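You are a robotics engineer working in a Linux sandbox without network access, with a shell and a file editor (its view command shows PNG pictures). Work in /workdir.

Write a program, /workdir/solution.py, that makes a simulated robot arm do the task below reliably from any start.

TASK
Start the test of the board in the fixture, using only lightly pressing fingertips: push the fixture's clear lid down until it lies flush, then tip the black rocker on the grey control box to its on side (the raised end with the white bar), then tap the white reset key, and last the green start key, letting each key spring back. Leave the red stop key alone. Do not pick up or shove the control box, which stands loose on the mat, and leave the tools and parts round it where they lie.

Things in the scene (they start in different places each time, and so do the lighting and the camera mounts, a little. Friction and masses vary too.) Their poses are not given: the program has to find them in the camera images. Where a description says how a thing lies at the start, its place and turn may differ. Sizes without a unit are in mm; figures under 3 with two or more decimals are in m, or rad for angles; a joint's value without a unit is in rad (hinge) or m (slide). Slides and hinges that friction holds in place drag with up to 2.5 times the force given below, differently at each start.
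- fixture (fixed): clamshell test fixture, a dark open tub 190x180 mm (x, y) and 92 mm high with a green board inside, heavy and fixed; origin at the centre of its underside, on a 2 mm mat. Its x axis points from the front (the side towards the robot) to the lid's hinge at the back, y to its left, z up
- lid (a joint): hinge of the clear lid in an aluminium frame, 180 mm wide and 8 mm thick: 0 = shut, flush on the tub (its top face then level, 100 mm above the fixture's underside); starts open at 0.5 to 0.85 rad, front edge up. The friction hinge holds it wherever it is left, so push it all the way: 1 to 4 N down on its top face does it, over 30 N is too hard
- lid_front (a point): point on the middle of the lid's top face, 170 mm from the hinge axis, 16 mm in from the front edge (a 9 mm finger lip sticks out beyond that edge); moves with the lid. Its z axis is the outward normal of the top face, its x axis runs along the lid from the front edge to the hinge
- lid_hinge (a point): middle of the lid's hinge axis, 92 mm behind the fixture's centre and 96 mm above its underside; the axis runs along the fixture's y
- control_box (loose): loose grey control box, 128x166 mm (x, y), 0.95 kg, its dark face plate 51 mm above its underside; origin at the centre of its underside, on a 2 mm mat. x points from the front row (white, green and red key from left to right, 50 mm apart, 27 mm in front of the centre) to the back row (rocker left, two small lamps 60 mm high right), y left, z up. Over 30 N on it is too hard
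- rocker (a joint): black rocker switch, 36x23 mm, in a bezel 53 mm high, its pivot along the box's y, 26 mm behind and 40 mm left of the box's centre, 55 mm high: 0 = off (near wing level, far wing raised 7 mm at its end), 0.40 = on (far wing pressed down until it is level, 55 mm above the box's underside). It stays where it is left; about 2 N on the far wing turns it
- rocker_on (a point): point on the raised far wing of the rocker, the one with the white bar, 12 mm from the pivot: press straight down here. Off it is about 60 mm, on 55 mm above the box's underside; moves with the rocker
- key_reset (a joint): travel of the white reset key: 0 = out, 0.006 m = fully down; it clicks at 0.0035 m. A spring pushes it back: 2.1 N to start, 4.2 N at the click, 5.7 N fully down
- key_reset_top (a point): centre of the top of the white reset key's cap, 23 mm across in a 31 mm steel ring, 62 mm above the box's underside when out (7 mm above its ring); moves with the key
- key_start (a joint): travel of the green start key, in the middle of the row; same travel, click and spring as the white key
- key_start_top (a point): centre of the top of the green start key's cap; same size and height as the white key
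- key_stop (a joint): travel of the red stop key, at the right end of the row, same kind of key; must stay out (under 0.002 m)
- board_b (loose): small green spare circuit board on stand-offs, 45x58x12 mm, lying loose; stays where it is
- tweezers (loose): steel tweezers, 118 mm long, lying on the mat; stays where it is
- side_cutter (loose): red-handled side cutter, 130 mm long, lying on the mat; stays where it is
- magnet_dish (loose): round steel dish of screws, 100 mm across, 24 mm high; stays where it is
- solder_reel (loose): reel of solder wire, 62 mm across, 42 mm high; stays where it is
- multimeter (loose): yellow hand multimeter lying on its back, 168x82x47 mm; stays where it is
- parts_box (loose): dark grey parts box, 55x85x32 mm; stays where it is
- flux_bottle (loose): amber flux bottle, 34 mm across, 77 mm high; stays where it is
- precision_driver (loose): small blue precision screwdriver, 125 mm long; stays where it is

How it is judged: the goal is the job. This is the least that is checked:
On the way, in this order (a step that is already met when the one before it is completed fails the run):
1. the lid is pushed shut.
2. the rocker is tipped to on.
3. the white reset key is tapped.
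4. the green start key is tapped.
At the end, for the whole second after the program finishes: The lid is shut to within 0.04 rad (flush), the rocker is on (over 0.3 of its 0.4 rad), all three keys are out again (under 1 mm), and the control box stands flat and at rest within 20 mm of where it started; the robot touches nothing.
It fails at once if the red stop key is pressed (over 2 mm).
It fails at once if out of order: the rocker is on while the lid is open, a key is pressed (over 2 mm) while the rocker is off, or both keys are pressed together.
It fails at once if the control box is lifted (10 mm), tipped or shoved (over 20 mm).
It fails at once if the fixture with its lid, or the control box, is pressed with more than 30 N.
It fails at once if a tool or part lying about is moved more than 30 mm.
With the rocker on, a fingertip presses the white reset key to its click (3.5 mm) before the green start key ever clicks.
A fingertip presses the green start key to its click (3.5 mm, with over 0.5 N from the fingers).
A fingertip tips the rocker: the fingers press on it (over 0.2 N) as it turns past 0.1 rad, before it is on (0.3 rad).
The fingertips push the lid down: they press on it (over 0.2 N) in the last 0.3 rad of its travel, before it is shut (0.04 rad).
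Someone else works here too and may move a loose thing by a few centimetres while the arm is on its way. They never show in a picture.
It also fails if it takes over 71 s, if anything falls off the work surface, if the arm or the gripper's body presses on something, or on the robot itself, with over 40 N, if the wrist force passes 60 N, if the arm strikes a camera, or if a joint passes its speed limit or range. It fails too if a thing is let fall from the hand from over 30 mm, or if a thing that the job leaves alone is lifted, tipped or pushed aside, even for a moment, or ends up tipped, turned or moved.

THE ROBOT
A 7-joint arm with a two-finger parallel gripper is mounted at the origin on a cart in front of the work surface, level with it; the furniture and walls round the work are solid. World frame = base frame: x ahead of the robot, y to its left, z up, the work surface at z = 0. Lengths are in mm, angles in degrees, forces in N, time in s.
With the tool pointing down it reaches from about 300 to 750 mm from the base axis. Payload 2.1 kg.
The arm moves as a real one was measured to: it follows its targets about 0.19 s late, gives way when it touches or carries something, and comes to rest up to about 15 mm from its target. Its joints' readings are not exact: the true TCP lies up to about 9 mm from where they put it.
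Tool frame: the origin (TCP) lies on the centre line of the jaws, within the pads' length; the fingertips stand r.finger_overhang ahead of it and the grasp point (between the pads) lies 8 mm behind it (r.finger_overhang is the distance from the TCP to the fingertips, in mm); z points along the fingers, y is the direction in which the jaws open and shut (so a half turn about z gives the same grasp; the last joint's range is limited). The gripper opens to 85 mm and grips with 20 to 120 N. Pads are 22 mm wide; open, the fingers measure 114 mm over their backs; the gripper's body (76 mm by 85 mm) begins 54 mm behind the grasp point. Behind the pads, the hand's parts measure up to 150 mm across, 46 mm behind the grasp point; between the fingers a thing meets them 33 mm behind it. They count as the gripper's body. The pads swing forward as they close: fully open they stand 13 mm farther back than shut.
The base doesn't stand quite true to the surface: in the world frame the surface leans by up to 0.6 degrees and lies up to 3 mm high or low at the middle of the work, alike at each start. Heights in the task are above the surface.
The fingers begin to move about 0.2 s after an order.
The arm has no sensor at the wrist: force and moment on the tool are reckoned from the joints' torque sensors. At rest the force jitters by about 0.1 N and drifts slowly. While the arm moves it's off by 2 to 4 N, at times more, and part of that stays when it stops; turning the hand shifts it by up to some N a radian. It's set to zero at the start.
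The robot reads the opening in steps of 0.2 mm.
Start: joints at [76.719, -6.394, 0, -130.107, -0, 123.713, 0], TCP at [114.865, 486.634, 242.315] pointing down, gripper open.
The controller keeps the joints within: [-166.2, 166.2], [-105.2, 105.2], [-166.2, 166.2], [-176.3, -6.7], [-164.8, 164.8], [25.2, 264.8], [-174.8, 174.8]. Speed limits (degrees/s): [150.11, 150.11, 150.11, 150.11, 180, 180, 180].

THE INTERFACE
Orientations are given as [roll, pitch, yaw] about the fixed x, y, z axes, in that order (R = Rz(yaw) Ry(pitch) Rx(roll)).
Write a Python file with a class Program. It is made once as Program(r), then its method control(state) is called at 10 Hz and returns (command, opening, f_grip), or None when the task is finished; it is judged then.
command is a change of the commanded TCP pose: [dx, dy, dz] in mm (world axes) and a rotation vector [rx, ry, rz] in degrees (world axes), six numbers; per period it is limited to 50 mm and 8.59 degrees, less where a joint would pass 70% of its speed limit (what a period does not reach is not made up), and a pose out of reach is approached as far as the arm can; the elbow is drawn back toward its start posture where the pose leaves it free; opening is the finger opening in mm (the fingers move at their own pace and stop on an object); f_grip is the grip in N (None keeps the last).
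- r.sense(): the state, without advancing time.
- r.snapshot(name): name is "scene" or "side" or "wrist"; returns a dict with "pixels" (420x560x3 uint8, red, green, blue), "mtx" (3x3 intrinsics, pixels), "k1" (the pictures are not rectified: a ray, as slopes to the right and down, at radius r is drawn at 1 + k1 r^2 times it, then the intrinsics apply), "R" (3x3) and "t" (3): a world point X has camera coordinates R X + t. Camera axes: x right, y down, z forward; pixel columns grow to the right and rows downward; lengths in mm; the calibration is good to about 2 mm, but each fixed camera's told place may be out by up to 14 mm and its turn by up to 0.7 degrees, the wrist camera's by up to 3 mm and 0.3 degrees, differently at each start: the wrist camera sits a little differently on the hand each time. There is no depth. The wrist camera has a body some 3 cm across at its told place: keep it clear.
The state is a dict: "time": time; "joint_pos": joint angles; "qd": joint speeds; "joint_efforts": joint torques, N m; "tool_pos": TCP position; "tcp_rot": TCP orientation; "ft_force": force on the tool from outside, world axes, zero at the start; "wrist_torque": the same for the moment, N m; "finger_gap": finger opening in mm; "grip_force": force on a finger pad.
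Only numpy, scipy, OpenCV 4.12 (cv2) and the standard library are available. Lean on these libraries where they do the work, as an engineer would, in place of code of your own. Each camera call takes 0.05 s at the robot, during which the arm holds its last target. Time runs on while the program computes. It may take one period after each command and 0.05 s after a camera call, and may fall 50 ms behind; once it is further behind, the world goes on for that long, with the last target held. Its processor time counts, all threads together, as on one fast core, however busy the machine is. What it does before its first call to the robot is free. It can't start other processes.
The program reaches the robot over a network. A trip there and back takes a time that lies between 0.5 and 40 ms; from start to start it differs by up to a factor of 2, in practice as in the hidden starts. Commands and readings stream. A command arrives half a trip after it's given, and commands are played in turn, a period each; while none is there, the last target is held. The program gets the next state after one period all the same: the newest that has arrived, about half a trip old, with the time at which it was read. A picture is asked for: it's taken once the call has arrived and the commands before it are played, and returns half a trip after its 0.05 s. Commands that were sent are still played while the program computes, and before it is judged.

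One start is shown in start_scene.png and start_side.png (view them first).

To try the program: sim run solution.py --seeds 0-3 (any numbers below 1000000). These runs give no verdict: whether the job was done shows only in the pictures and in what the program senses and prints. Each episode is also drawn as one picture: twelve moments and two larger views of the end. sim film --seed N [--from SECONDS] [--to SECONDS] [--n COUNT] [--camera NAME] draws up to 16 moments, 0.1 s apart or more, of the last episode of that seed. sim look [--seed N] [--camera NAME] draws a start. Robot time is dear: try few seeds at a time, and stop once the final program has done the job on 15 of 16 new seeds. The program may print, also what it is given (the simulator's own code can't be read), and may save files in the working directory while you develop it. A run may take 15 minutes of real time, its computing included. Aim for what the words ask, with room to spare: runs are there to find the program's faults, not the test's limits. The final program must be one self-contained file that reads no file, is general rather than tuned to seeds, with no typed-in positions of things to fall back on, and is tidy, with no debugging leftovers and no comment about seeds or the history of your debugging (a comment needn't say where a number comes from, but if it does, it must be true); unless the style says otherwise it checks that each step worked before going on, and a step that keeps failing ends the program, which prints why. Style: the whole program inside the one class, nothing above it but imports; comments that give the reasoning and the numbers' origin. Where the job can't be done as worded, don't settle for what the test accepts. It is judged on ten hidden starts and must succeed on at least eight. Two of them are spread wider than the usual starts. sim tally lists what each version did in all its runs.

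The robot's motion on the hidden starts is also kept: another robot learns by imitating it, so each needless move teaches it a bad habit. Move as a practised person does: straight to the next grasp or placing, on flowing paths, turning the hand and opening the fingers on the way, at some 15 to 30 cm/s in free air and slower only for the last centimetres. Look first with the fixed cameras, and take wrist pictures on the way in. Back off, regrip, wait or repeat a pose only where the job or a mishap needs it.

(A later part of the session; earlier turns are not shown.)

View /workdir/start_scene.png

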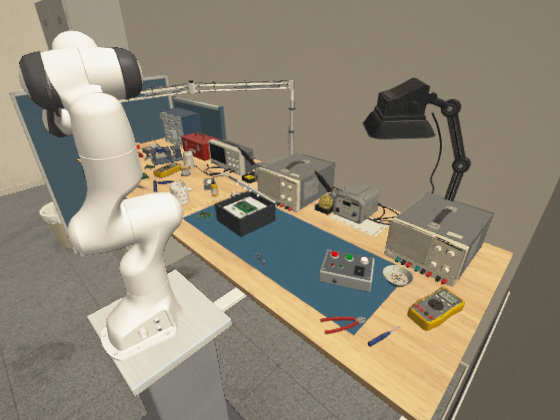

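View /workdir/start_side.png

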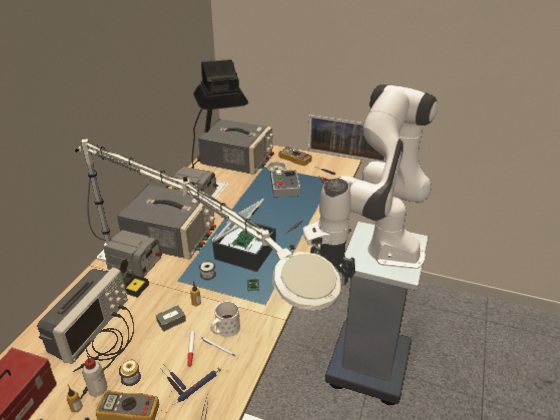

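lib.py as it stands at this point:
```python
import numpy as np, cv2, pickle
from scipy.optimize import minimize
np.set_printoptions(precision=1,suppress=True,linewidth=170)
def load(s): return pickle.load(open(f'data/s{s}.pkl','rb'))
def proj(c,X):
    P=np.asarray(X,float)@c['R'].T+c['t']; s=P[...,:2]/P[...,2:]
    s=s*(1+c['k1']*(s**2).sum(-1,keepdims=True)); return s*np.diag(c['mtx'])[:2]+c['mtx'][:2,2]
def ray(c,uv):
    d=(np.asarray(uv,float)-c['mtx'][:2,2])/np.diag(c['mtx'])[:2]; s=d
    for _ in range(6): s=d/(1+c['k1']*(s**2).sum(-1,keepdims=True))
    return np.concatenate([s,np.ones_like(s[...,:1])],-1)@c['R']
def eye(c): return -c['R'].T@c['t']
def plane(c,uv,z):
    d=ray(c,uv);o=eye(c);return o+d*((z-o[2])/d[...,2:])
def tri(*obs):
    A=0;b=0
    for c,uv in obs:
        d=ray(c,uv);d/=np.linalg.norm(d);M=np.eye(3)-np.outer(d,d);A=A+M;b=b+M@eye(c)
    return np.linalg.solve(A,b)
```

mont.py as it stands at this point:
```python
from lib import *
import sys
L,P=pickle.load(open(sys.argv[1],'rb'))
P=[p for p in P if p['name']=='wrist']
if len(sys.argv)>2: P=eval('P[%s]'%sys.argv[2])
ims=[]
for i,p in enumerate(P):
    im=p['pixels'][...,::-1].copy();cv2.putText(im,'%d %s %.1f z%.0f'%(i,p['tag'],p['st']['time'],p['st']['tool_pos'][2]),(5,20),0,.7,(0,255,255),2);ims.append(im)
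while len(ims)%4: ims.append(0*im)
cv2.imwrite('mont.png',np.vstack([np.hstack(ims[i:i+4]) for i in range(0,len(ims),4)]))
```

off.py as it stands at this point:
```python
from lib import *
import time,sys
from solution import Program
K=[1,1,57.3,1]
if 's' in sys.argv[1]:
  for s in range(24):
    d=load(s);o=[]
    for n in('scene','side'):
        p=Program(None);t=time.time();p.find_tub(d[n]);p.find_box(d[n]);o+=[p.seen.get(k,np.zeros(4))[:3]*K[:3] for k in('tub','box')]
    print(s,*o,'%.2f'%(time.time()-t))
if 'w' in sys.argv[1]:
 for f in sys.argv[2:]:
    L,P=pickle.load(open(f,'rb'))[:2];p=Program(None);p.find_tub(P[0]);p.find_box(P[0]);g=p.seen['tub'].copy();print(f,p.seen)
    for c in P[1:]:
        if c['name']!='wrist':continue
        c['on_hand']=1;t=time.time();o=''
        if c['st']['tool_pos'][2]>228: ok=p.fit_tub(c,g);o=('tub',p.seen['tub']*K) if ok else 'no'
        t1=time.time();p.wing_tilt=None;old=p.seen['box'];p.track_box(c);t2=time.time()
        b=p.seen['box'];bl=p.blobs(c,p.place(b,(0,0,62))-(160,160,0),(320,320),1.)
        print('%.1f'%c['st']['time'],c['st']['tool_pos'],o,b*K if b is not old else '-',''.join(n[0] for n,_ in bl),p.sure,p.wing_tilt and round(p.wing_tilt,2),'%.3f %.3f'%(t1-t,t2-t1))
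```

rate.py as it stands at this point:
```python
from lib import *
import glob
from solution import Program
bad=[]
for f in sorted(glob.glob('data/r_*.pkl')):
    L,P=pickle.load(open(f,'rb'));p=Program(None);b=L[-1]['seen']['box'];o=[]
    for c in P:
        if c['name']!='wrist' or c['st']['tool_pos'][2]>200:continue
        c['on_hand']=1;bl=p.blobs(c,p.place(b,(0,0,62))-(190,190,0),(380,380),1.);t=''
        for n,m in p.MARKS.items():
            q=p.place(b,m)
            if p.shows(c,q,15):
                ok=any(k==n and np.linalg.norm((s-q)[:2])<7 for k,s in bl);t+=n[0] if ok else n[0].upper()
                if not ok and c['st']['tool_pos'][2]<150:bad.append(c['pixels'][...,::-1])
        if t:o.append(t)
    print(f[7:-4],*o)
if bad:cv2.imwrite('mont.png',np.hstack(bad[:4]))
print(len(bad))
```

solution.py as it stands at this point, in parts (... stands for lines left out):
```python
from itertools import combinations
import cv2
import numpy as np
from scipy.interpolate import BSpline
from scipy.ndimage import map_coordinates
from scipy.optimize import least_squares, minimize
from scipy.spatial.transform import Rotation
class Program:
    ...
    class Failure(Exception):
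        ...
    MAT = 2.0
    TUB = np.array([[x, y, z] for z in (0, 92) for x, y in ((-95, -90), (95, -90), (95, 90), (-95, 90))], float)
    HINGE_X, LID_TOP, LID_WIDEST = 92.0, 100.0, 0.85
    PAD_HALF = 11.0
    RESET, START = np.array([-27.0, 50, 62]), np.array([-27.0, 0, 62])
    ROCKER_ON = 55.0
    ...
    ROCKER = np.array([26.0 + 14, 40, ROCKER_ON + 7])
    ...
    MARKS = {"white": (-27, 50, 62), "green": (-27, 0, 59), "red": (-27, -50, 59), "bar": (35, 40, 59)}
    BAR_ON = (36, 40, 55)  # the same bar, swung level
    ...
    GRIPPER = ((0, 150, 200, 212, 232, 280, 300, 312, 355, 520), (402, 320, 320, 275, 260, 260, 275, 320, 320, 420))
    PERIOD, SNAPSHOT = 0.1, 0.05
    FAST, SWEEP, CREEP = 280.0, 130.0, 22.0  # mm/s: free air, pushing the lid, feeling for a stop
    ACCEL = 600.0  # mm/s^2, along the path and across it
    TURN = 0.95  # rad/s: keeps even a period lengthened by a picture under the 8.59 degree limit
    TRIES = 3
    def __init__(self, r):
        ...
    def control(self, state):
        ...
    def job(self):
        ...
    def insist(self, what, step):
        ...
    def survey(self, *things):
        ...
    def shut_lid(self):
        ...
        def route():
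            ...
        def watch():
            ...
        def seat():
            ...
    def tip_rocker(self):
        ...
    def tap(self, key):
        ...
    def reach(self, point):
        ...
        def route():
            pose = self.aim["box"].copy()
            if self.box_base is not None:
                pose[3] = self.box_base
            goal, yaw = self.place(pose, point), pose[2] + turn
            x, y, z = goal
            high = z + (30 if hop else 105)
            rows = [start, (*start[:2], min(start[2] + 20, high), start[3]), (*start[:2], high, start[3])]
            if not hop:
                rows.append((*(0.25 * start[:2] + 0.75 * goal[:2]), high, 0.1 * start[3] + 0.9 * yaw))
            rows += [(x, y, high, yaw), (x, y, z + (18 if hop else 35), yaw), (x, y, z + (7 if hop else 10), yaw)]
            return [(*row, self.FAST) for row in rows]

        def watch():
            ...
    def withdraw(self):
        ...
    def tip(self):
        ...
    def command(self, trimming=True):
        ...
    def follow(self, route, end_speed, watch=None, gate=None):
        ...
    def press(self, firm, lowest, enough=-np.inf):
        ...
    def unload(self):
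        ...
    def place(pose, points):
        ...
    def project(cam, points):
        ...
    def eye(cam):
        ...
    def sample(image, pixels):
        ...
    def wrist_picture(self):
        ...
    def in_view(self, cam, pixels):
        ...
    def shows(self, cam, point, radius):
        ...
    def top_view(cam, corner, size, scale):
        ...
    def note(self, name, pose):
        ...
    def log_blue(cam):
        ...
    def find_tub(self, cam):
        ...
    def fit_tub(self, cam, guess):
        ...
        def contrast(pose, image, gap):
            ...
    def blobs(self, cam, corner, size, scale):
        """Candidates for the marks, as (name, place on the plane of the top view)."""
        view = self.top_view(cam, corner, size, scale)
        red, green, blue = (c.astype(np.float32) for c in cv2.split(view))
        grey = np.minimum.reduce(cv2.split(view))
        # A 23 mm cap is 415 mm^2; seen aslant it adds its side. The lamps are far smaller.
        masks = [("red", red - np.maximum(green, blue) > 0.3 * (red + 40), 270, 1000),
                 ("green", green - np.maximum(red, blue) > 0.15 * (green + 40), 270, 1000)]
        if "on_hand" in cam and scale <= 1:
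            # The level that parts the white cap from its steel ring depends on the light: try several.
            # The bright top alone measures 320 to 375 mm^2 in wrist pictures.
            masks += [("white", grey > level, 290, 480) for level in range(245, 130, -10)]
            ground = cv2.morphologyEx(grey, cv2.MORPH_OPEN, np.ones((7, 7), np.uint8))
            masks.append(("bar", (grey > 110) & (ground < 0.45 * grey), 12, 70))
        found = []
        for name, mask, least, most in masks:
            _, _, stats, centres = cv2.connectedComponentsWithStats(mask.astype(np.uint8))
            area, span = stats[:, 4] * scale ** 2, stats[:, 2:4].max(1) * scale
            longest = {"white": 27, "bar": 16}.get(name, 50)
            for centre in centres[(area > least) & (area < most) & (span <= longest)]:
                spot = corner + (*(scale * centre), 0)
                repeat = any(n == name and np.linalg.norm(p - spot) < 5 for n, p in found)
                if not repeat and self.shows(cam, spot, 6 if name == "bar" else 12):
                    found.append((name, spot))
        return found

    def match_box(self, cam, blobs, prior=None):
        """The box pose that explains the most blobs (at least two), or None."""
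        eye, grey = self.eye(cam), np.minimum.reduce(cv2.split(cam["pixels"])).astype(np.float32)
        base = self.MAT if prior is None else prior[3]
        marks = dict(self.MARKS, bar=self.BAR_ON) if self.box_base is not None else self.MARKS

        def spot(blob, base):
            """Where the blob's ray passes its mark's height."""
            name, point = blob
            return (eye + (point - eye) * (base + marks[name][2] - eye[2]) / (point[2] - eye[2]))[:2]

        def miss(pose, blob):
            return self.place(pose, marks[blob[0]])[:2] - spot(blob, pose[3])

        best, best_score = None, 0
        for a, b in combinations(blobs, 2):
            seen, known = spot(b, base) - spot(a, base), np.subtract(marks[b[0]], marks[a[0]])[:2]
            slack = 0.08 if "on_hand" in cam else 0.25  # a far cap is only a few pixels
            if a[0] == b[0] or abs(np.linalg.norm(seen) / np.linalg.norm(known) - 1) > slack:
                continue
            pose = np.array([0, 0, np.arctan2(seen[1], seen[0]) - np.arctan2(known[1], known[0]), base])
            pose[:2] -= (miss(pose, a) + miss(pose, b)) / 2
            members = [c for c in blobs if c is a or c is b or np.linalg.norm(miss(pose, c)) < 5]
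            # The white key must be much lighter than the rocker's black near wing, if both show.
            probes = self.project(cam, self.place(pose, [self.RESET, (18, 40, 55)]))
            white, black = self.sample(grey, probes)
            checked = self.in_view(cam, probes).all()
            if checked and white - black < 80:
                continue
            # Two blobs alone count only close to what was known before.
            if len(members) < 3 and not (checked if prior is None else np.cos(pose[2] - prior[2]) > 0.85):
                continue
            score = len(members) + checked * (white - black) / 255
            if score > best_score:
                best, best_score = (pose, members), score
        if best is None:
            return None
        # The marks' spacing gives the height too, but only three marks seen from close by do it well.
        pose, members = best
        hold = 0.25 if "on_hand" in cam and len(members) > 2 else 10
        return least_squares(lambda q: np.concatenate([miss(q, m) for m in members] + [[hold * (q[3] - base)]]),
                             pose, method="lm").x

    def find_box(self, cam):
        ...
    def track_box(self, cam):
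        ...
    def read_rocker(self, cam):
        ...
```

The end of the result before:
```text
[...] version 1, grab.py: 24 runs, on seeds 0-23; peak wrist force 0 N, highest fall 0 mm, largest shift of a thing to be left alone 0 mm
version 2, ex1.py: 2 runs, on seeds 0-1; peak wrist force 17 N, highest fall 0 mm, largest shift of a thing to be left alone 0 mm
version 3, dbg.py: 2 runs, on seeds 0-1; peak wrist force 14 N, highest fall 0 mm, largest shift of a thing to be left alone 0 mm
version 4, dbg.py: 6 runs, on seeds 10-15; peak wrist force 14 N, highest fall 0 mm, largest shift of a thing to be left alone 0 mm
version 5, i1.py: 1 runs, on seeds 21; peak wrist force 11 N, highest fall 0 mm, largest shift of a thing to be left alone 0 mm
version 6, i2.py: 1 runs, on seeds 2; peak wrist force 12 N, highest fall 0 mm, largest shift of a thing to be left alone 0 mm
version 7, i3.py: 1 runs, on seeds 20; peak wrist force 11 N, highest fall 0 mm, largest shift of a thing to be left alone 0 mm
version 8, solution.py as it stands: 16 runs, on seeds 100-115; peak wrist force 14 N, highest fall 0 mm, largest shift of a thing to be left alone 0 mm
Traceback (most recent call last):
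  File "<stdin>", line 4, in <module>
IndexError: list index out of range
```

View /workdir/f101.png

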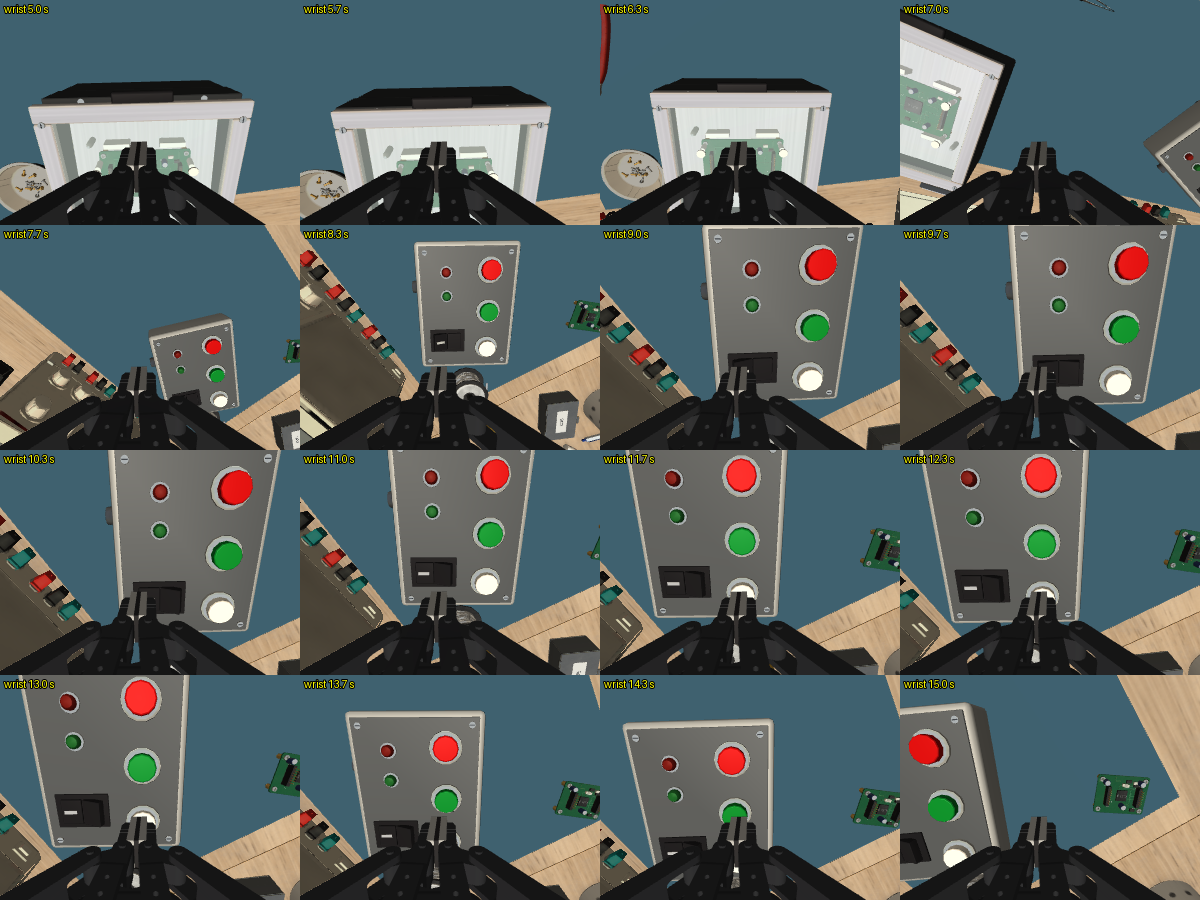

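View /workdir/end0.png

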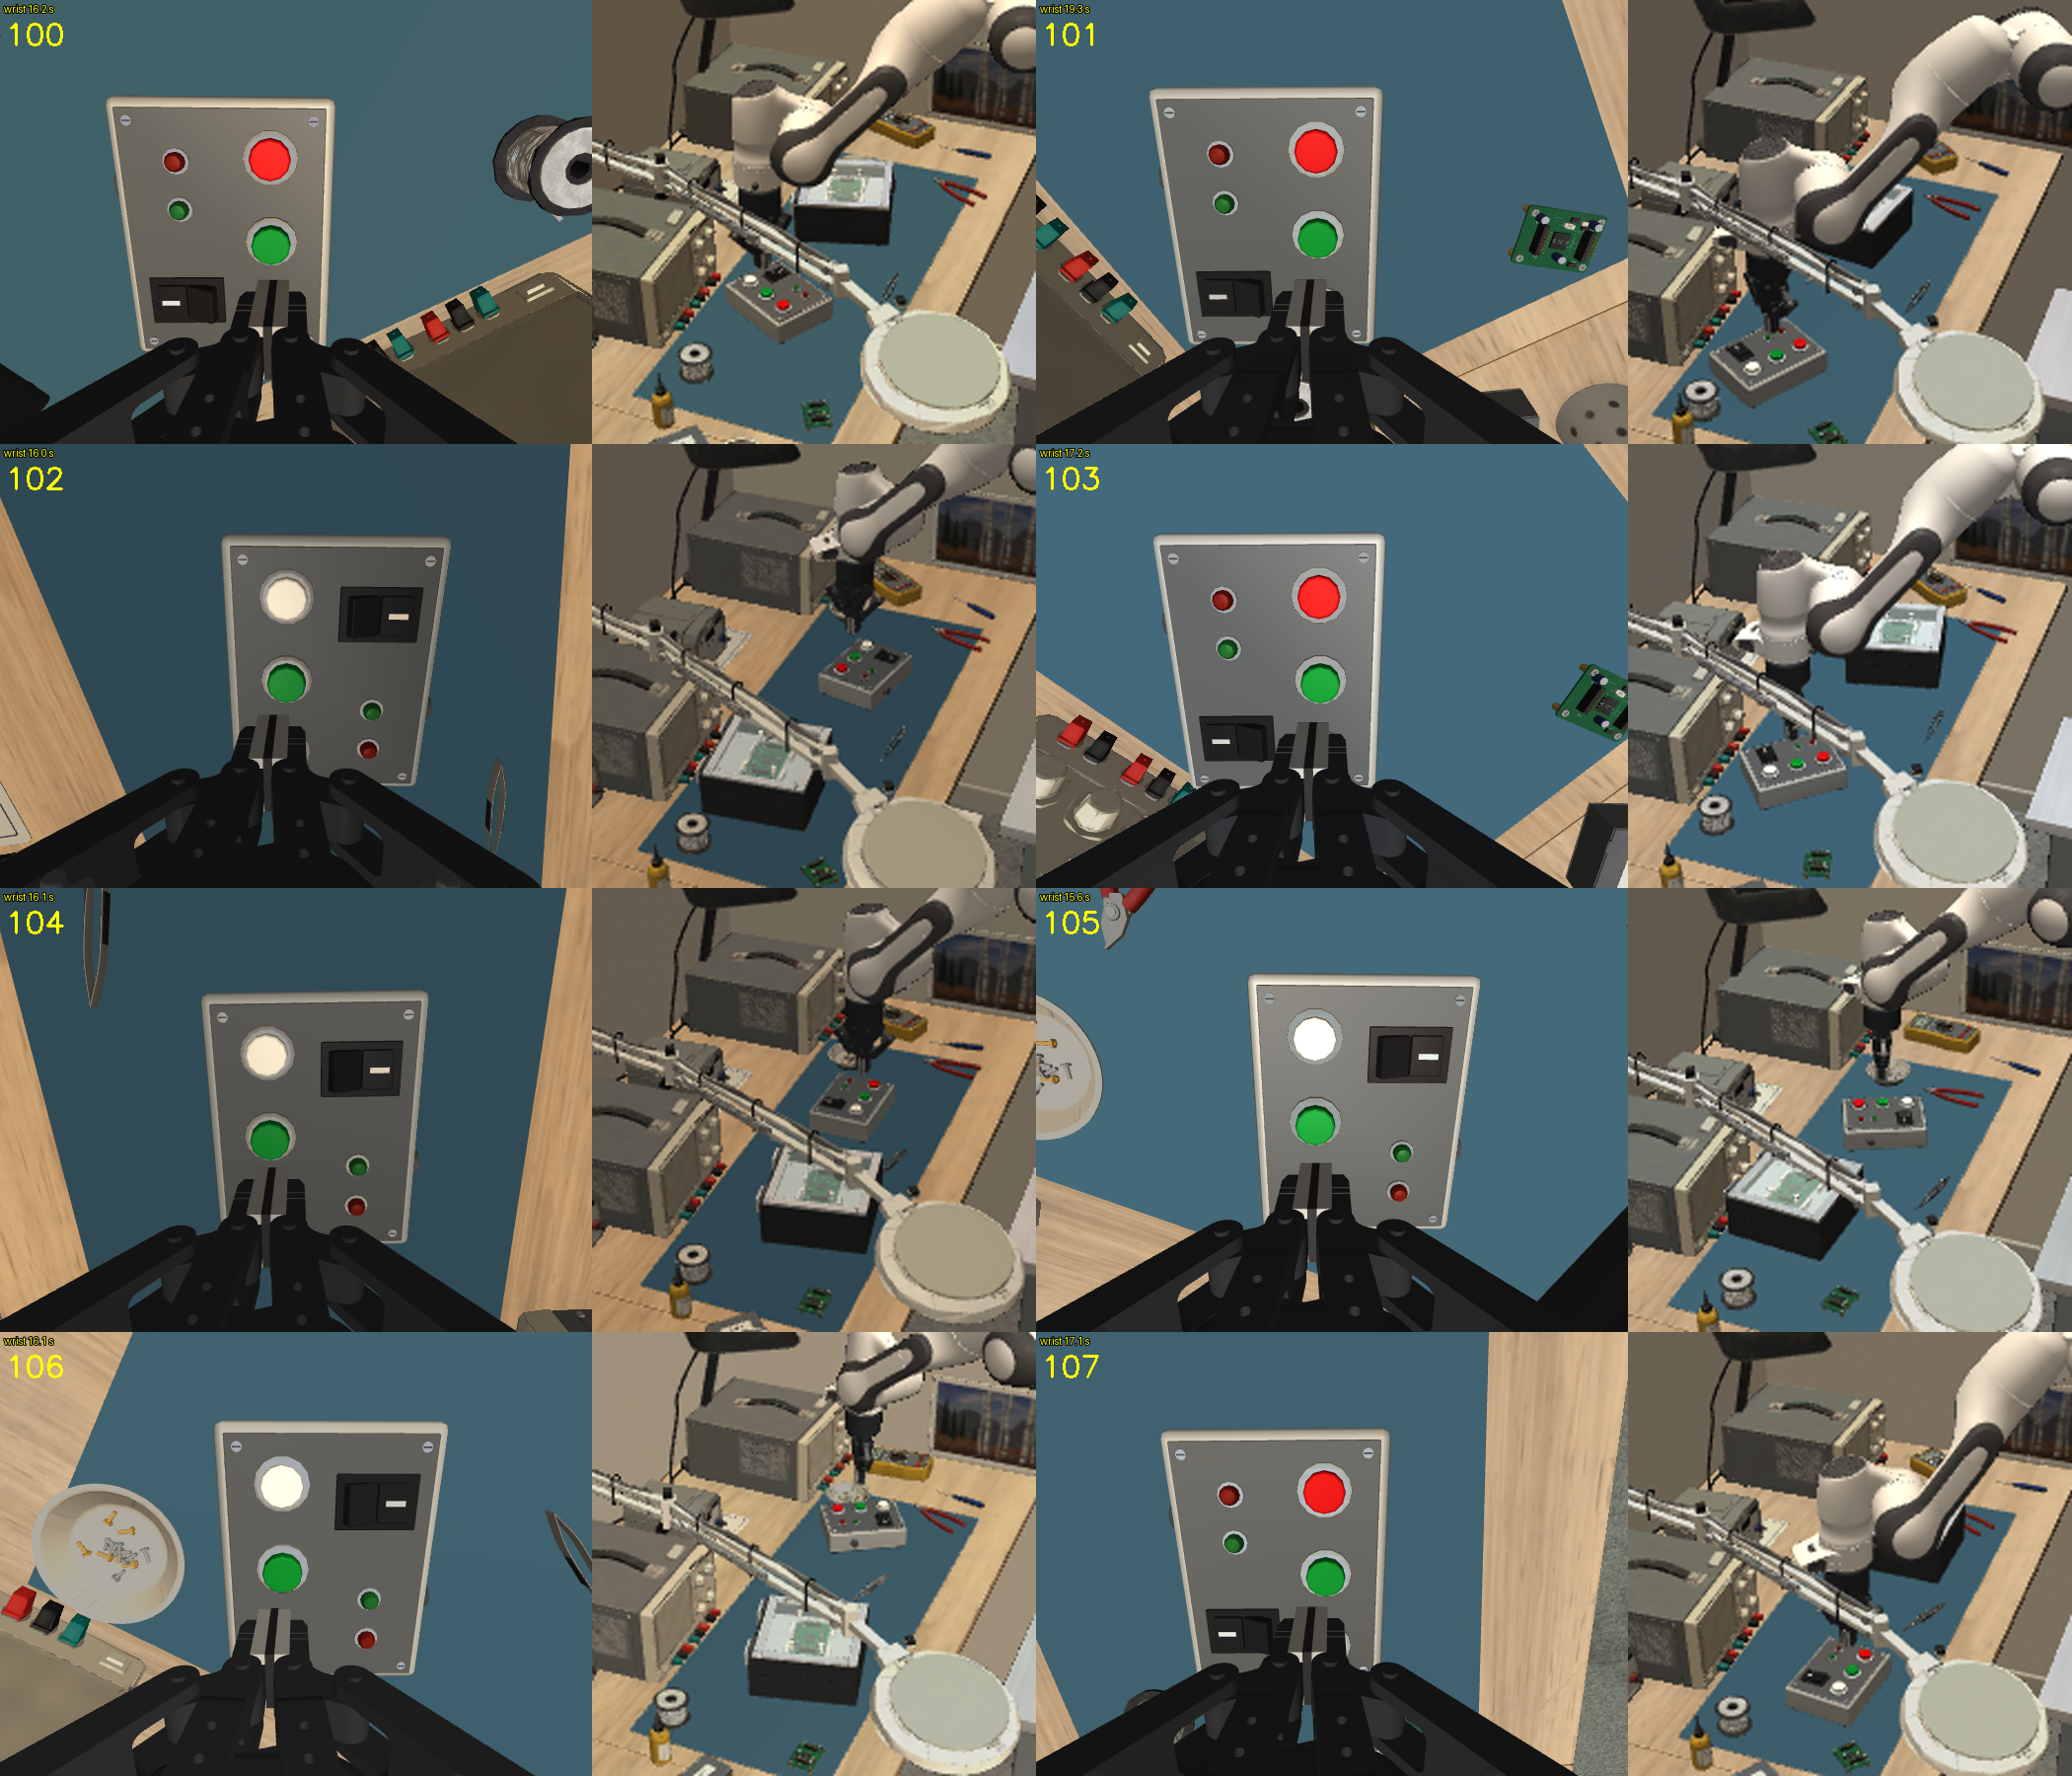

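```bash
cd /workdir; ls data/r_* > before.txt; cat solution.py tail.py > dbg.py; sim run dbg.py --seeds 101 | grep -v drawn; f=$(ls -t data/r_* | head -1); python3 - $f <<'E'
from lib import *
import sys
from solution import Program
L,P=pickle.load(open(sys.argv[1],'rb'));p=Program(None);p.box_base=1
for c in P:
    if c['name']!='wrist' or c['st']['time']<12.9:continue
    c['on_hand']=1;i=[l['time'] for l in L].index(c['st']['time']);b=L[i-1]['seen']['box']
    print('%.1f'%c['st']['time'],c['st']['tool_pos'],L[i]['seen']['box']*[1,1,57.3,1],[(n,s[:2].round()) for n,s in p.blobs(c,p.place(b,(0,0,62))-(190,190,0),(380,380),1.)])
E
python3 mont.py $f -16:
```

View /workdir/mont.png

```text
seed 101: ran (19.28 s)
  peaks (forces smoothed over 0.04 s; joint_speed as a share of its limit): {'wrist_N': 10.73, 'joint_speed': 0.32}
  printed:
    press 4.6-5.6 h=103.2 F=8.5 [-57.    1.2 101.2] box [552.2 285.7 -29.7   2. ] tilt None
    press 8.8-10.1 h=55.7 F=10.1 [44.2 39.6 56.2] box [570.  278.3 -30.   -0.5] tilt 0.48
    press 11.4-12.7 h=57.0 F=6.2 [-24.4  48.4  56. ] box [571.8 279.5 -29.6   1.1] tilt 0.03
    press 16.1-17.3 h=57.2 F=6.9 [-27.5   1.5  54.5] box [571.3 281.1 -29.6   2.7] tilt 0.01
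    Done: lid shut, rocker on, reset and start tapped.
    log 581_158 first {'tub': array([ 581.2, -158.8,   -6.4,    2. ]), 'box': array([552.2, 285.7, -29.7,   2. ])} tub [ 584.5 -183.1   -7.     2. ]
1 run
13.2 [579.1 337.   85.9] [571.6 279.4 -29.7   1.1] [('green', array([547., 292.])), ('bar', array([619., 295.])), ('bar', array([445., 342.])), ('bar', array([462., 363.]))]
13.6 [563.8 309.6  95.4] [570.7 279.3 -29.6   2.7] [('red', array([522., 249.])), ('green', array([547., 292.])), ('green', array([442., 355.])), ('bar', array([619., 295.])), ('bar', array([440., 337.])), ('bar', array([437., 344.])), ('bar', array([457., 358.]))]
13.9 [554.8 294.9  87.4] [462.1 335.1 -35.6   2.7] [('red', array([522., 249.])), ('green', array([441., 349.])), ('white', array([469., 391.])), ('bar', array([440., 332.])), ('bar', array([436., 339.])), ('bar', array([456., 352.]))]
14.3 [544.7 301.3  78.4] [462.1 335.1 -35.6   2.7] [('red', array([522., 250.])), ('green', array([437., 351.])), ('bar', array([437., 333.])), ('bar', array([434., 340.])), ('bar', array([453., 353.])), ('bar', array([434., 366.]))]
14.8 [507.5 345.8  73.1] [571.2 280.8 -29.5   2.7] [('red', array([522., 251.])), ('green', array([546., 294.])), ('bar', array([427., 346.])), ('bar', array([425., 352.])), ('bar', array([415., 361.])), ('bar', array([407., 364.])), ('bar', array([443., 366.])), ('bar', array([402., 368.])), ('bar', array([425., 378.])), ('bar', array([416., 387.]))]
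15.2 [484.4 345.5  74.9] [571.3 281.1 -29.6   2.7] [('red', array([521., 252.])), ('green', array([545., 294.])), ('bar', array([422., 345.])), ('bar', array([420., 351.])), ('bar', array([409., 361.])), ('bar', array([438., 366.])), ('bar', array([396., 369.])), ('bar', array([420., 378.])), ('bar', array([411., 387.]))]
15.7 [519.2 300.4  78.8] [571.3 281.1 -29.6   2.7] [('red', array([521., 250.])), ('bar', array([431., 333.])), ('bar', array([428., 340.])), ('bar', array([418., 348.])), ('bar', array([447., 353.])), ('bar', array([428., 366.]))]
```

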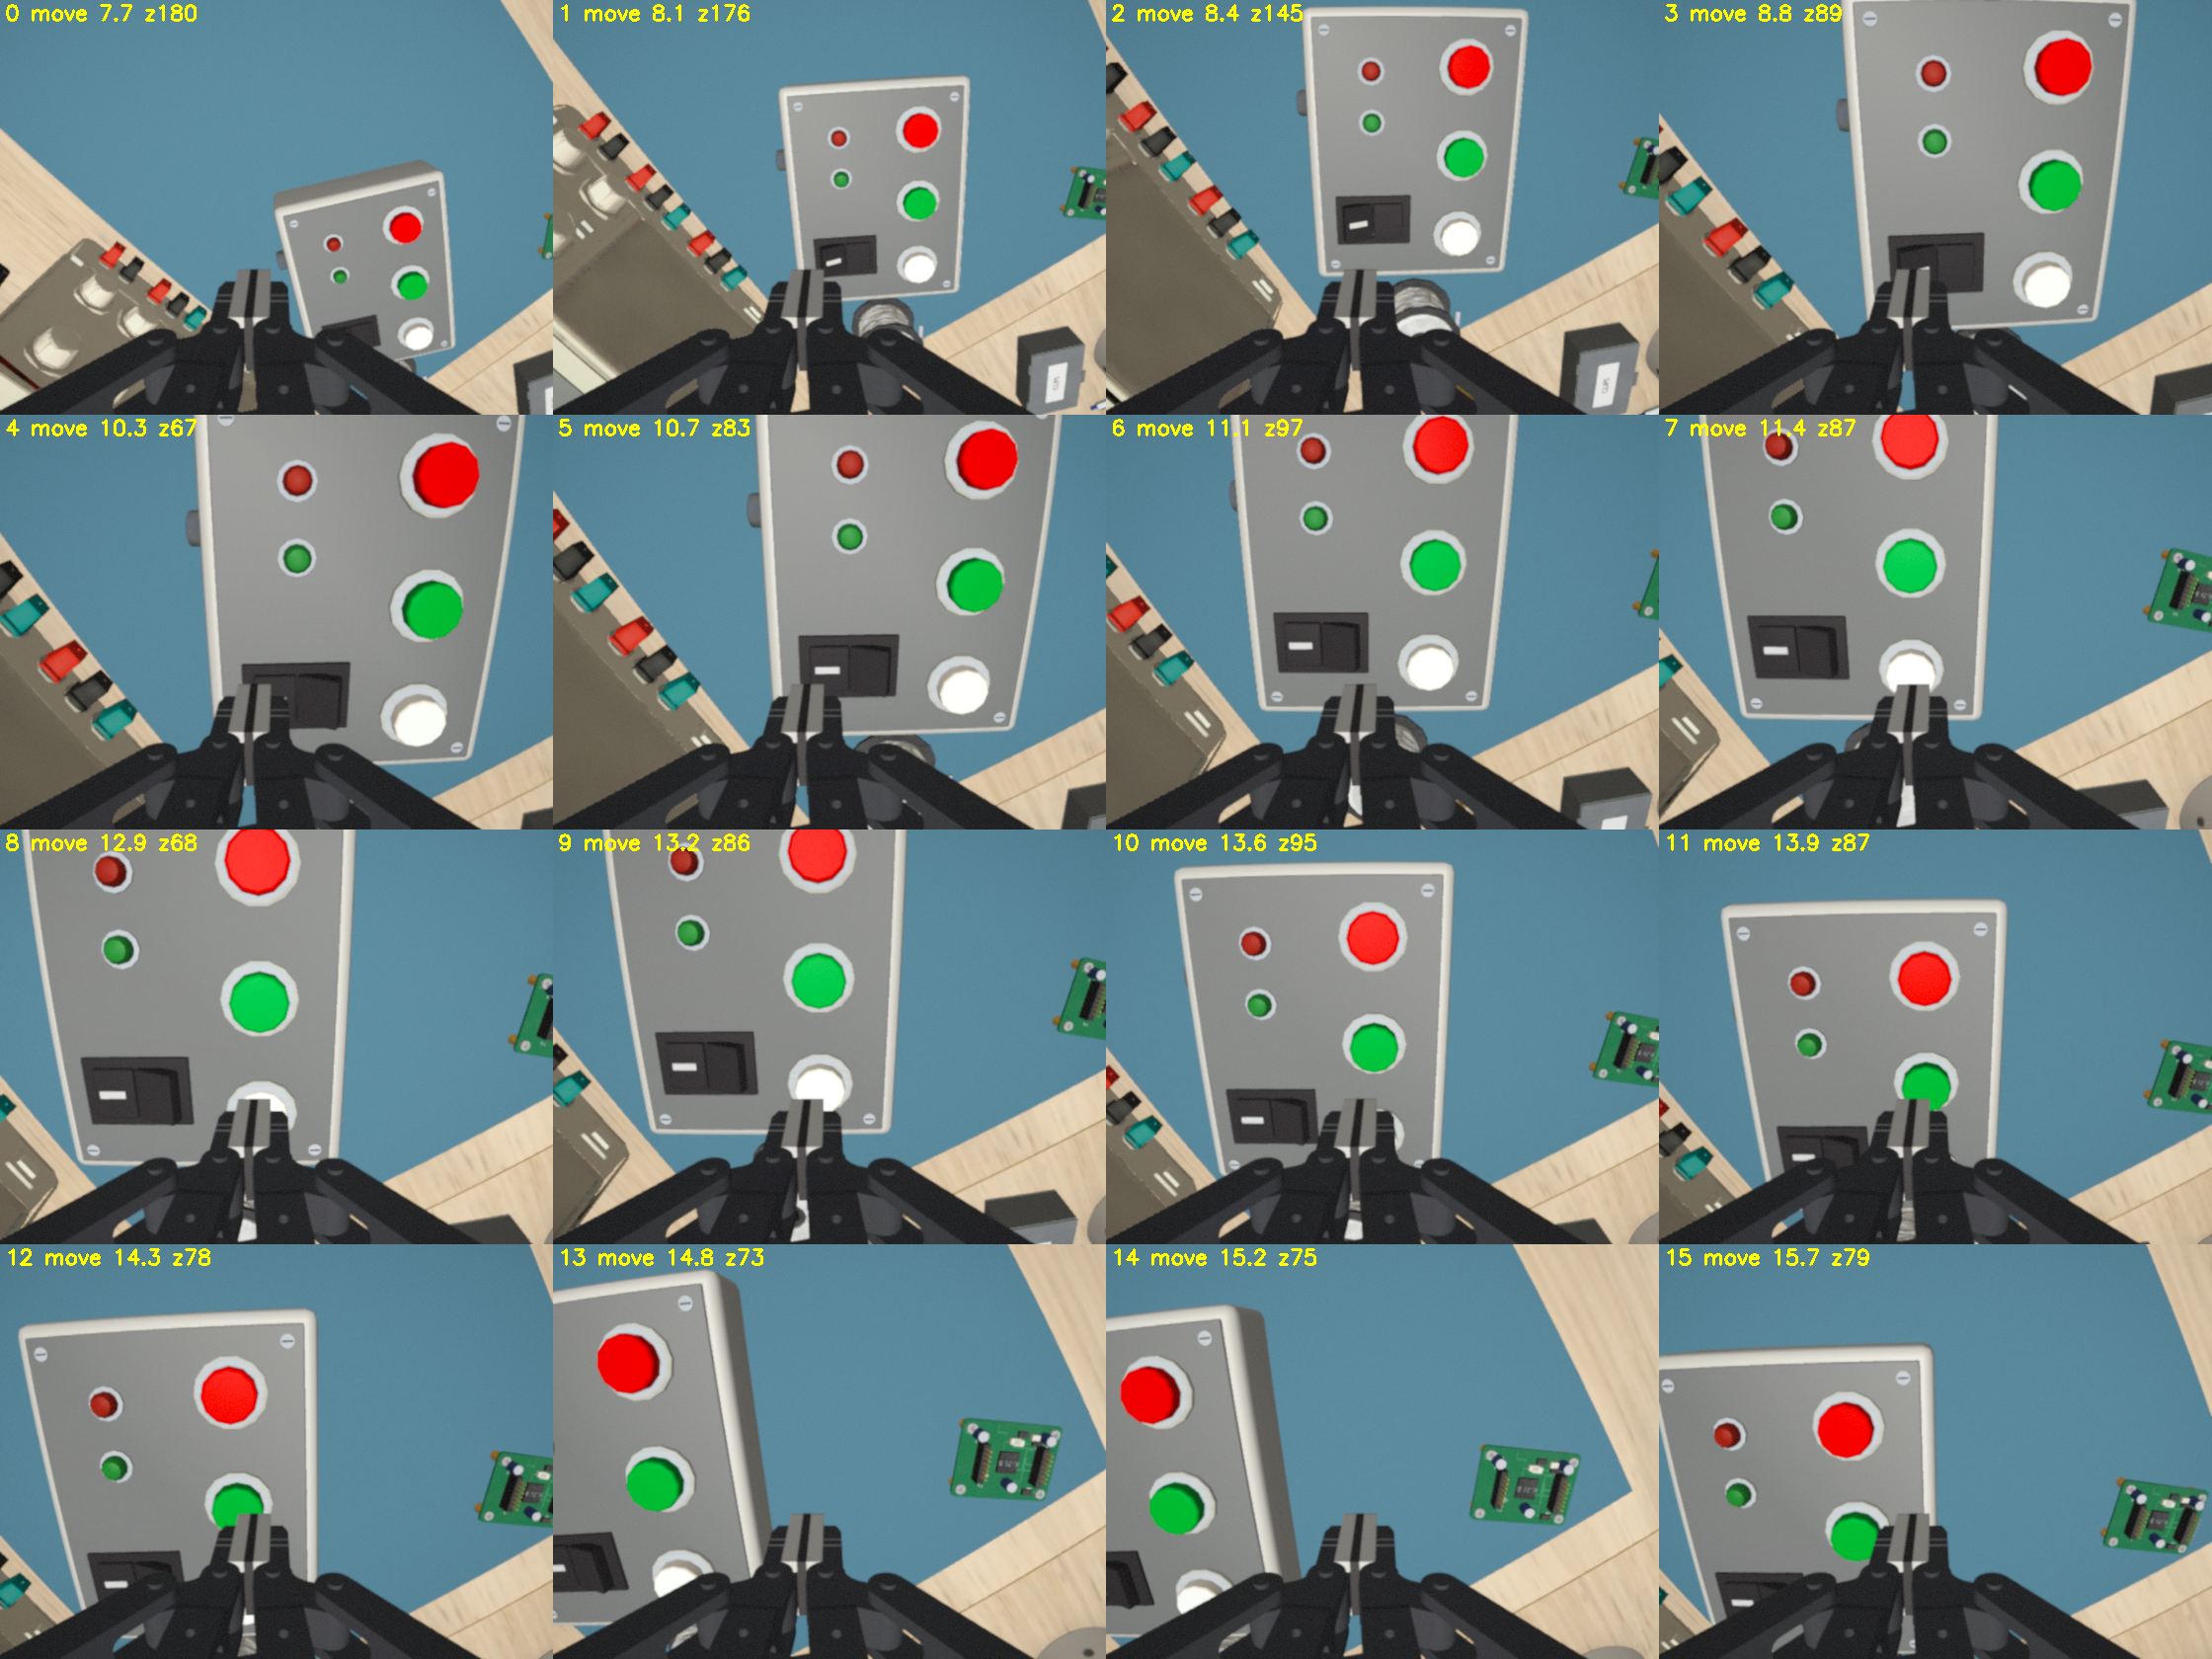

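```bash
cd /workdir; python3 - <<'E'
s=open('solution.py').read()
def rep(a,b):
    global s
    assert s.count(a)==1,a
    s=s.replace(a,b)
rep('''            longest = {"white": 27, "bar": 16}.get(name, 50)
            for centre in centres[(area > least) & (area < most) & (span <= longest)]:
''','''            # Shape tells the marks from bits of circuit board and bench: a cap fills most of the square
            # round it (a disc fills 0.79; less when seen aslant from afar), and the bar is about 10 mm long.
            fill = 0.55 if close else 0.3
            shaped = (span >= 7) & (span <= 16) if name == "bar" else area > fill * span ** 2
            for centre in centres[(area > least) & (area < most) & shaped]:
''')
rep('''        if "on_hand" in cam and scale <= 1:
''','''        close = "on_hand" in cam and scale <= 1
        if close:
''')
rep('''            # Two blobs alone count only close to what was known before.
            if len(members) < 3 and not (checked if prior is None else np.cos(pose[2] - prior[2]) > 0.85):
                continue
''','''            if "on_hand" in cam and not self.on_plate(cam, pose):
                continue
            # Two blobs alone count only with that check, or within a moved box's range of what was known.
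            if len(members) < 3:
                if prior is None and not checked:
                    continue
                if prior is not None and (np.cos(pose[2] - prior[2]) < 0.85 or np.hypot(*(pose - prior)[:2]) > 90):
                    continue
''')
rep('''    def match_box(self''','''    def on_plate(self, cam, pose):
        """Whether bare spots of the face plate look grey. Mat, bench and boards are all coloured."""
        bare = [(x, y, 51) for x in (-48, -27, -5) for y in (-25, 25)] + [(-2, y, 51) for y in (-50, 0, 50)]
        at = self.project(cam, self.place(pose, bare))
        columns, rows = at[self.in_view(cam, at)].astype(int).T
        colours = cam["pixels"][rows, columns]
        return (colours.min(1) > 0.72 * colours.max(1)).sum() >= max(1, 0.75 * len(colours))

    def match_box(self''')
rep('''            rows += [(x, y, high, yaw), (x, y, z + (18 if hop else 35), yaw), (x, y, z + (7 if hop else 10), yaw)]
''','''            # While a moved box is being caught up with, the route ends higher, well clear of the caps.
            behind = np.linalg.norm((self.place(self.seen["box"], point) - goal)[:2])
            z += np.clip(2 * (behind - 3), 0, 20)
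            rows += [(x, y, high, yaw), (x, y, z + (18 if hop else 35), yaw), (x, y, z + (7 if hop else 10), yaw)]
''')
open('solution.py','w').write(s)
E
python3 rate.py; cat > all.py <<'E'
from lib import *
import glob
from solution import Program
sat=[];nb=0;nf={}
for f in sorted(glob.glob('data/r_*.pkl')):
    L,P=pickle.load(open(f,'rb'));p=Program(None);b=L[-1]['seen']['box'];o=[];mv=[]
    p.find_box(P[0]);rng=np.random.default_rng(0)
    for c in P:
        if c['name']!='wrist' or c['st']['tool_pos'][2]>200 or np.hypot(*(c['st']['tool_pos'][:2]-b[:2]))>240:continue
        c['on_hand']=1;old=p.seen['box'];p.track_box(c);q=p.seen['box']
        o.append('-' if q is old else '%.0f'%np.hypot(*(q-b)[:2]));o[-1]+='' if p.sure else '?'
        for n,s in p.blobs(c,p.place(b,(0,0,62))-(190,190,0),(380,380),1.):
            if np.hypot(*(s-p.place(b,p.MARKS[n]))[:2])>12: nf[n]=nf.get(n,0)+1
        at=p.project(c,p.place(b,[(-5,25,51),(-5,-25,51)]));at=at[p.in_view(c,at)].astype(int)
        for u,v in at: k=c['pixels'][v,u];sat.append(k.min()/k.max())
        # moved box: wrong prior must end in the right pose, or in "lost"
        for k in range(4):
            a=rng.uniform(0,6.28);r=Program(None);r.note('box',b+[45*np.cos(a),45*np.sin(a),rng.uniform(-.2,.2),0]);r.sure.add('box');r.track_box(c)
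            if c['st']['tool_pos'][2]<150: mv.append('ok' if np.hypot(*(r.seen['box']-b)[:2])<7 else 'lost' if not r.sure else 'MISSED')
    print(f[7:-4],*o,{k:mv.count(k) for k in set(mv)})
print('false blobs',nf,'plate min/max pct',np.percentile(sat,[0,1,5,50])*100)
E
python3 all.py; python3 off.py s | grep -c '^[0-9]* \[[^]]*\] \[0\. 0\. 0\.\]'; python3 off.py s | grep -c '\[0\. 0\. 0\.\] [0-9.]*$'
```

```text
479_272 r wgrb wgb wgb w w w w w b b b wb wb
514_197 wgrb wgrb wgrb wgr wgr wgr gb grb gb gb gb gr r
527_251 wb wg w w w w b b b wb wb
531_191 b wg w w w w b b b wb wb
533_241 B WGRb wgrb wgrb wgr gr wgr grb grb gb gb wgr wgr gr wgr grb grb gb gb grb r
543_170 WGRB wgr wgr wgr wgr wgr wgr wgb gb gb gb gr r
546_177 rb wgrb wgb w w w wb b b wb wb
563_157 wgb wgrb wgr wgr wgr wgr grb grb gb gb grb r
567_74 r gr wgrb wgb wgb w w w w b b b wb wb
576_188 r wgrB wgB w w w w wb b b wb wb
581_158 WGR Gr wgr wgrb wgr wgr wgr wgb gb gb gb gr r r gr gr r
609_198 B wgrb wgrb wgr wgr wgr wgr gb gb gb gb gr r
0
479_272 -? 1 2 3 - - - - 3 - - - 2 1 {'lost': 19, 'ok': 12, 'MISSED': 9}
514_197 -? 4 3 3 1 1 0 1 1 1 1 1 0 - {'lost': 3, 'ok': 36, 'MISSED': 1}
527_251 -? -? 1 1 - - - 2 - - - 1 2 {'MISSED': 6, 'ok': 16, 'lost': 18}
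531_191 -? -? 1 - - - - - - - - 2 1 {'lost': 23, 'ok': 8, 'MISSED': 9}
533_241 -? 3 2 2 1 1 1 1 0 0 1 2 1 2 1 1 1 0 0 0 - {'lost': 4, 'ok': 64}
543_170 5 3 2 2 1 2 1 1 1 0 0 1 - {'MISSED': 1, 'ok': 36, 'lost': 3}
546_177 7 3 1 - - - 3 - - - 1 1 {'lost': 18, 'ok': 12, 'MISSED': 6}
563_157 3 1 1 2 2 2 1 1 1 1 1 - {'lost': 2, 'ok': 32, 'MISSED': 2}
567_74 -? 1 1 3 2 - - - 3 - - - 2 1 {'lost': 17, 'ok': 16, 'MISSED': 7}
576_188 -? 4 1 1 - - - 1 - - - 3 2 {'lost': 18, 'ok': 16, 'MISSED': 6}
581_158 4 2 3 3 3 3 3 3 2 2 2 2 - - 1 2 - {'MISSED': 4, 'ok': 44, 'lost': 8}
609_198 7 2 2 1 1 1 1 1 1 0 0 0 - {'MISSED': 1, 'ok': 36, 'lost': 3}
false blobs {'red': 2, 'bar': 38, 'white': 13} plate min/max pct [89.6 90.6 91.9 97.7]
0
6
```

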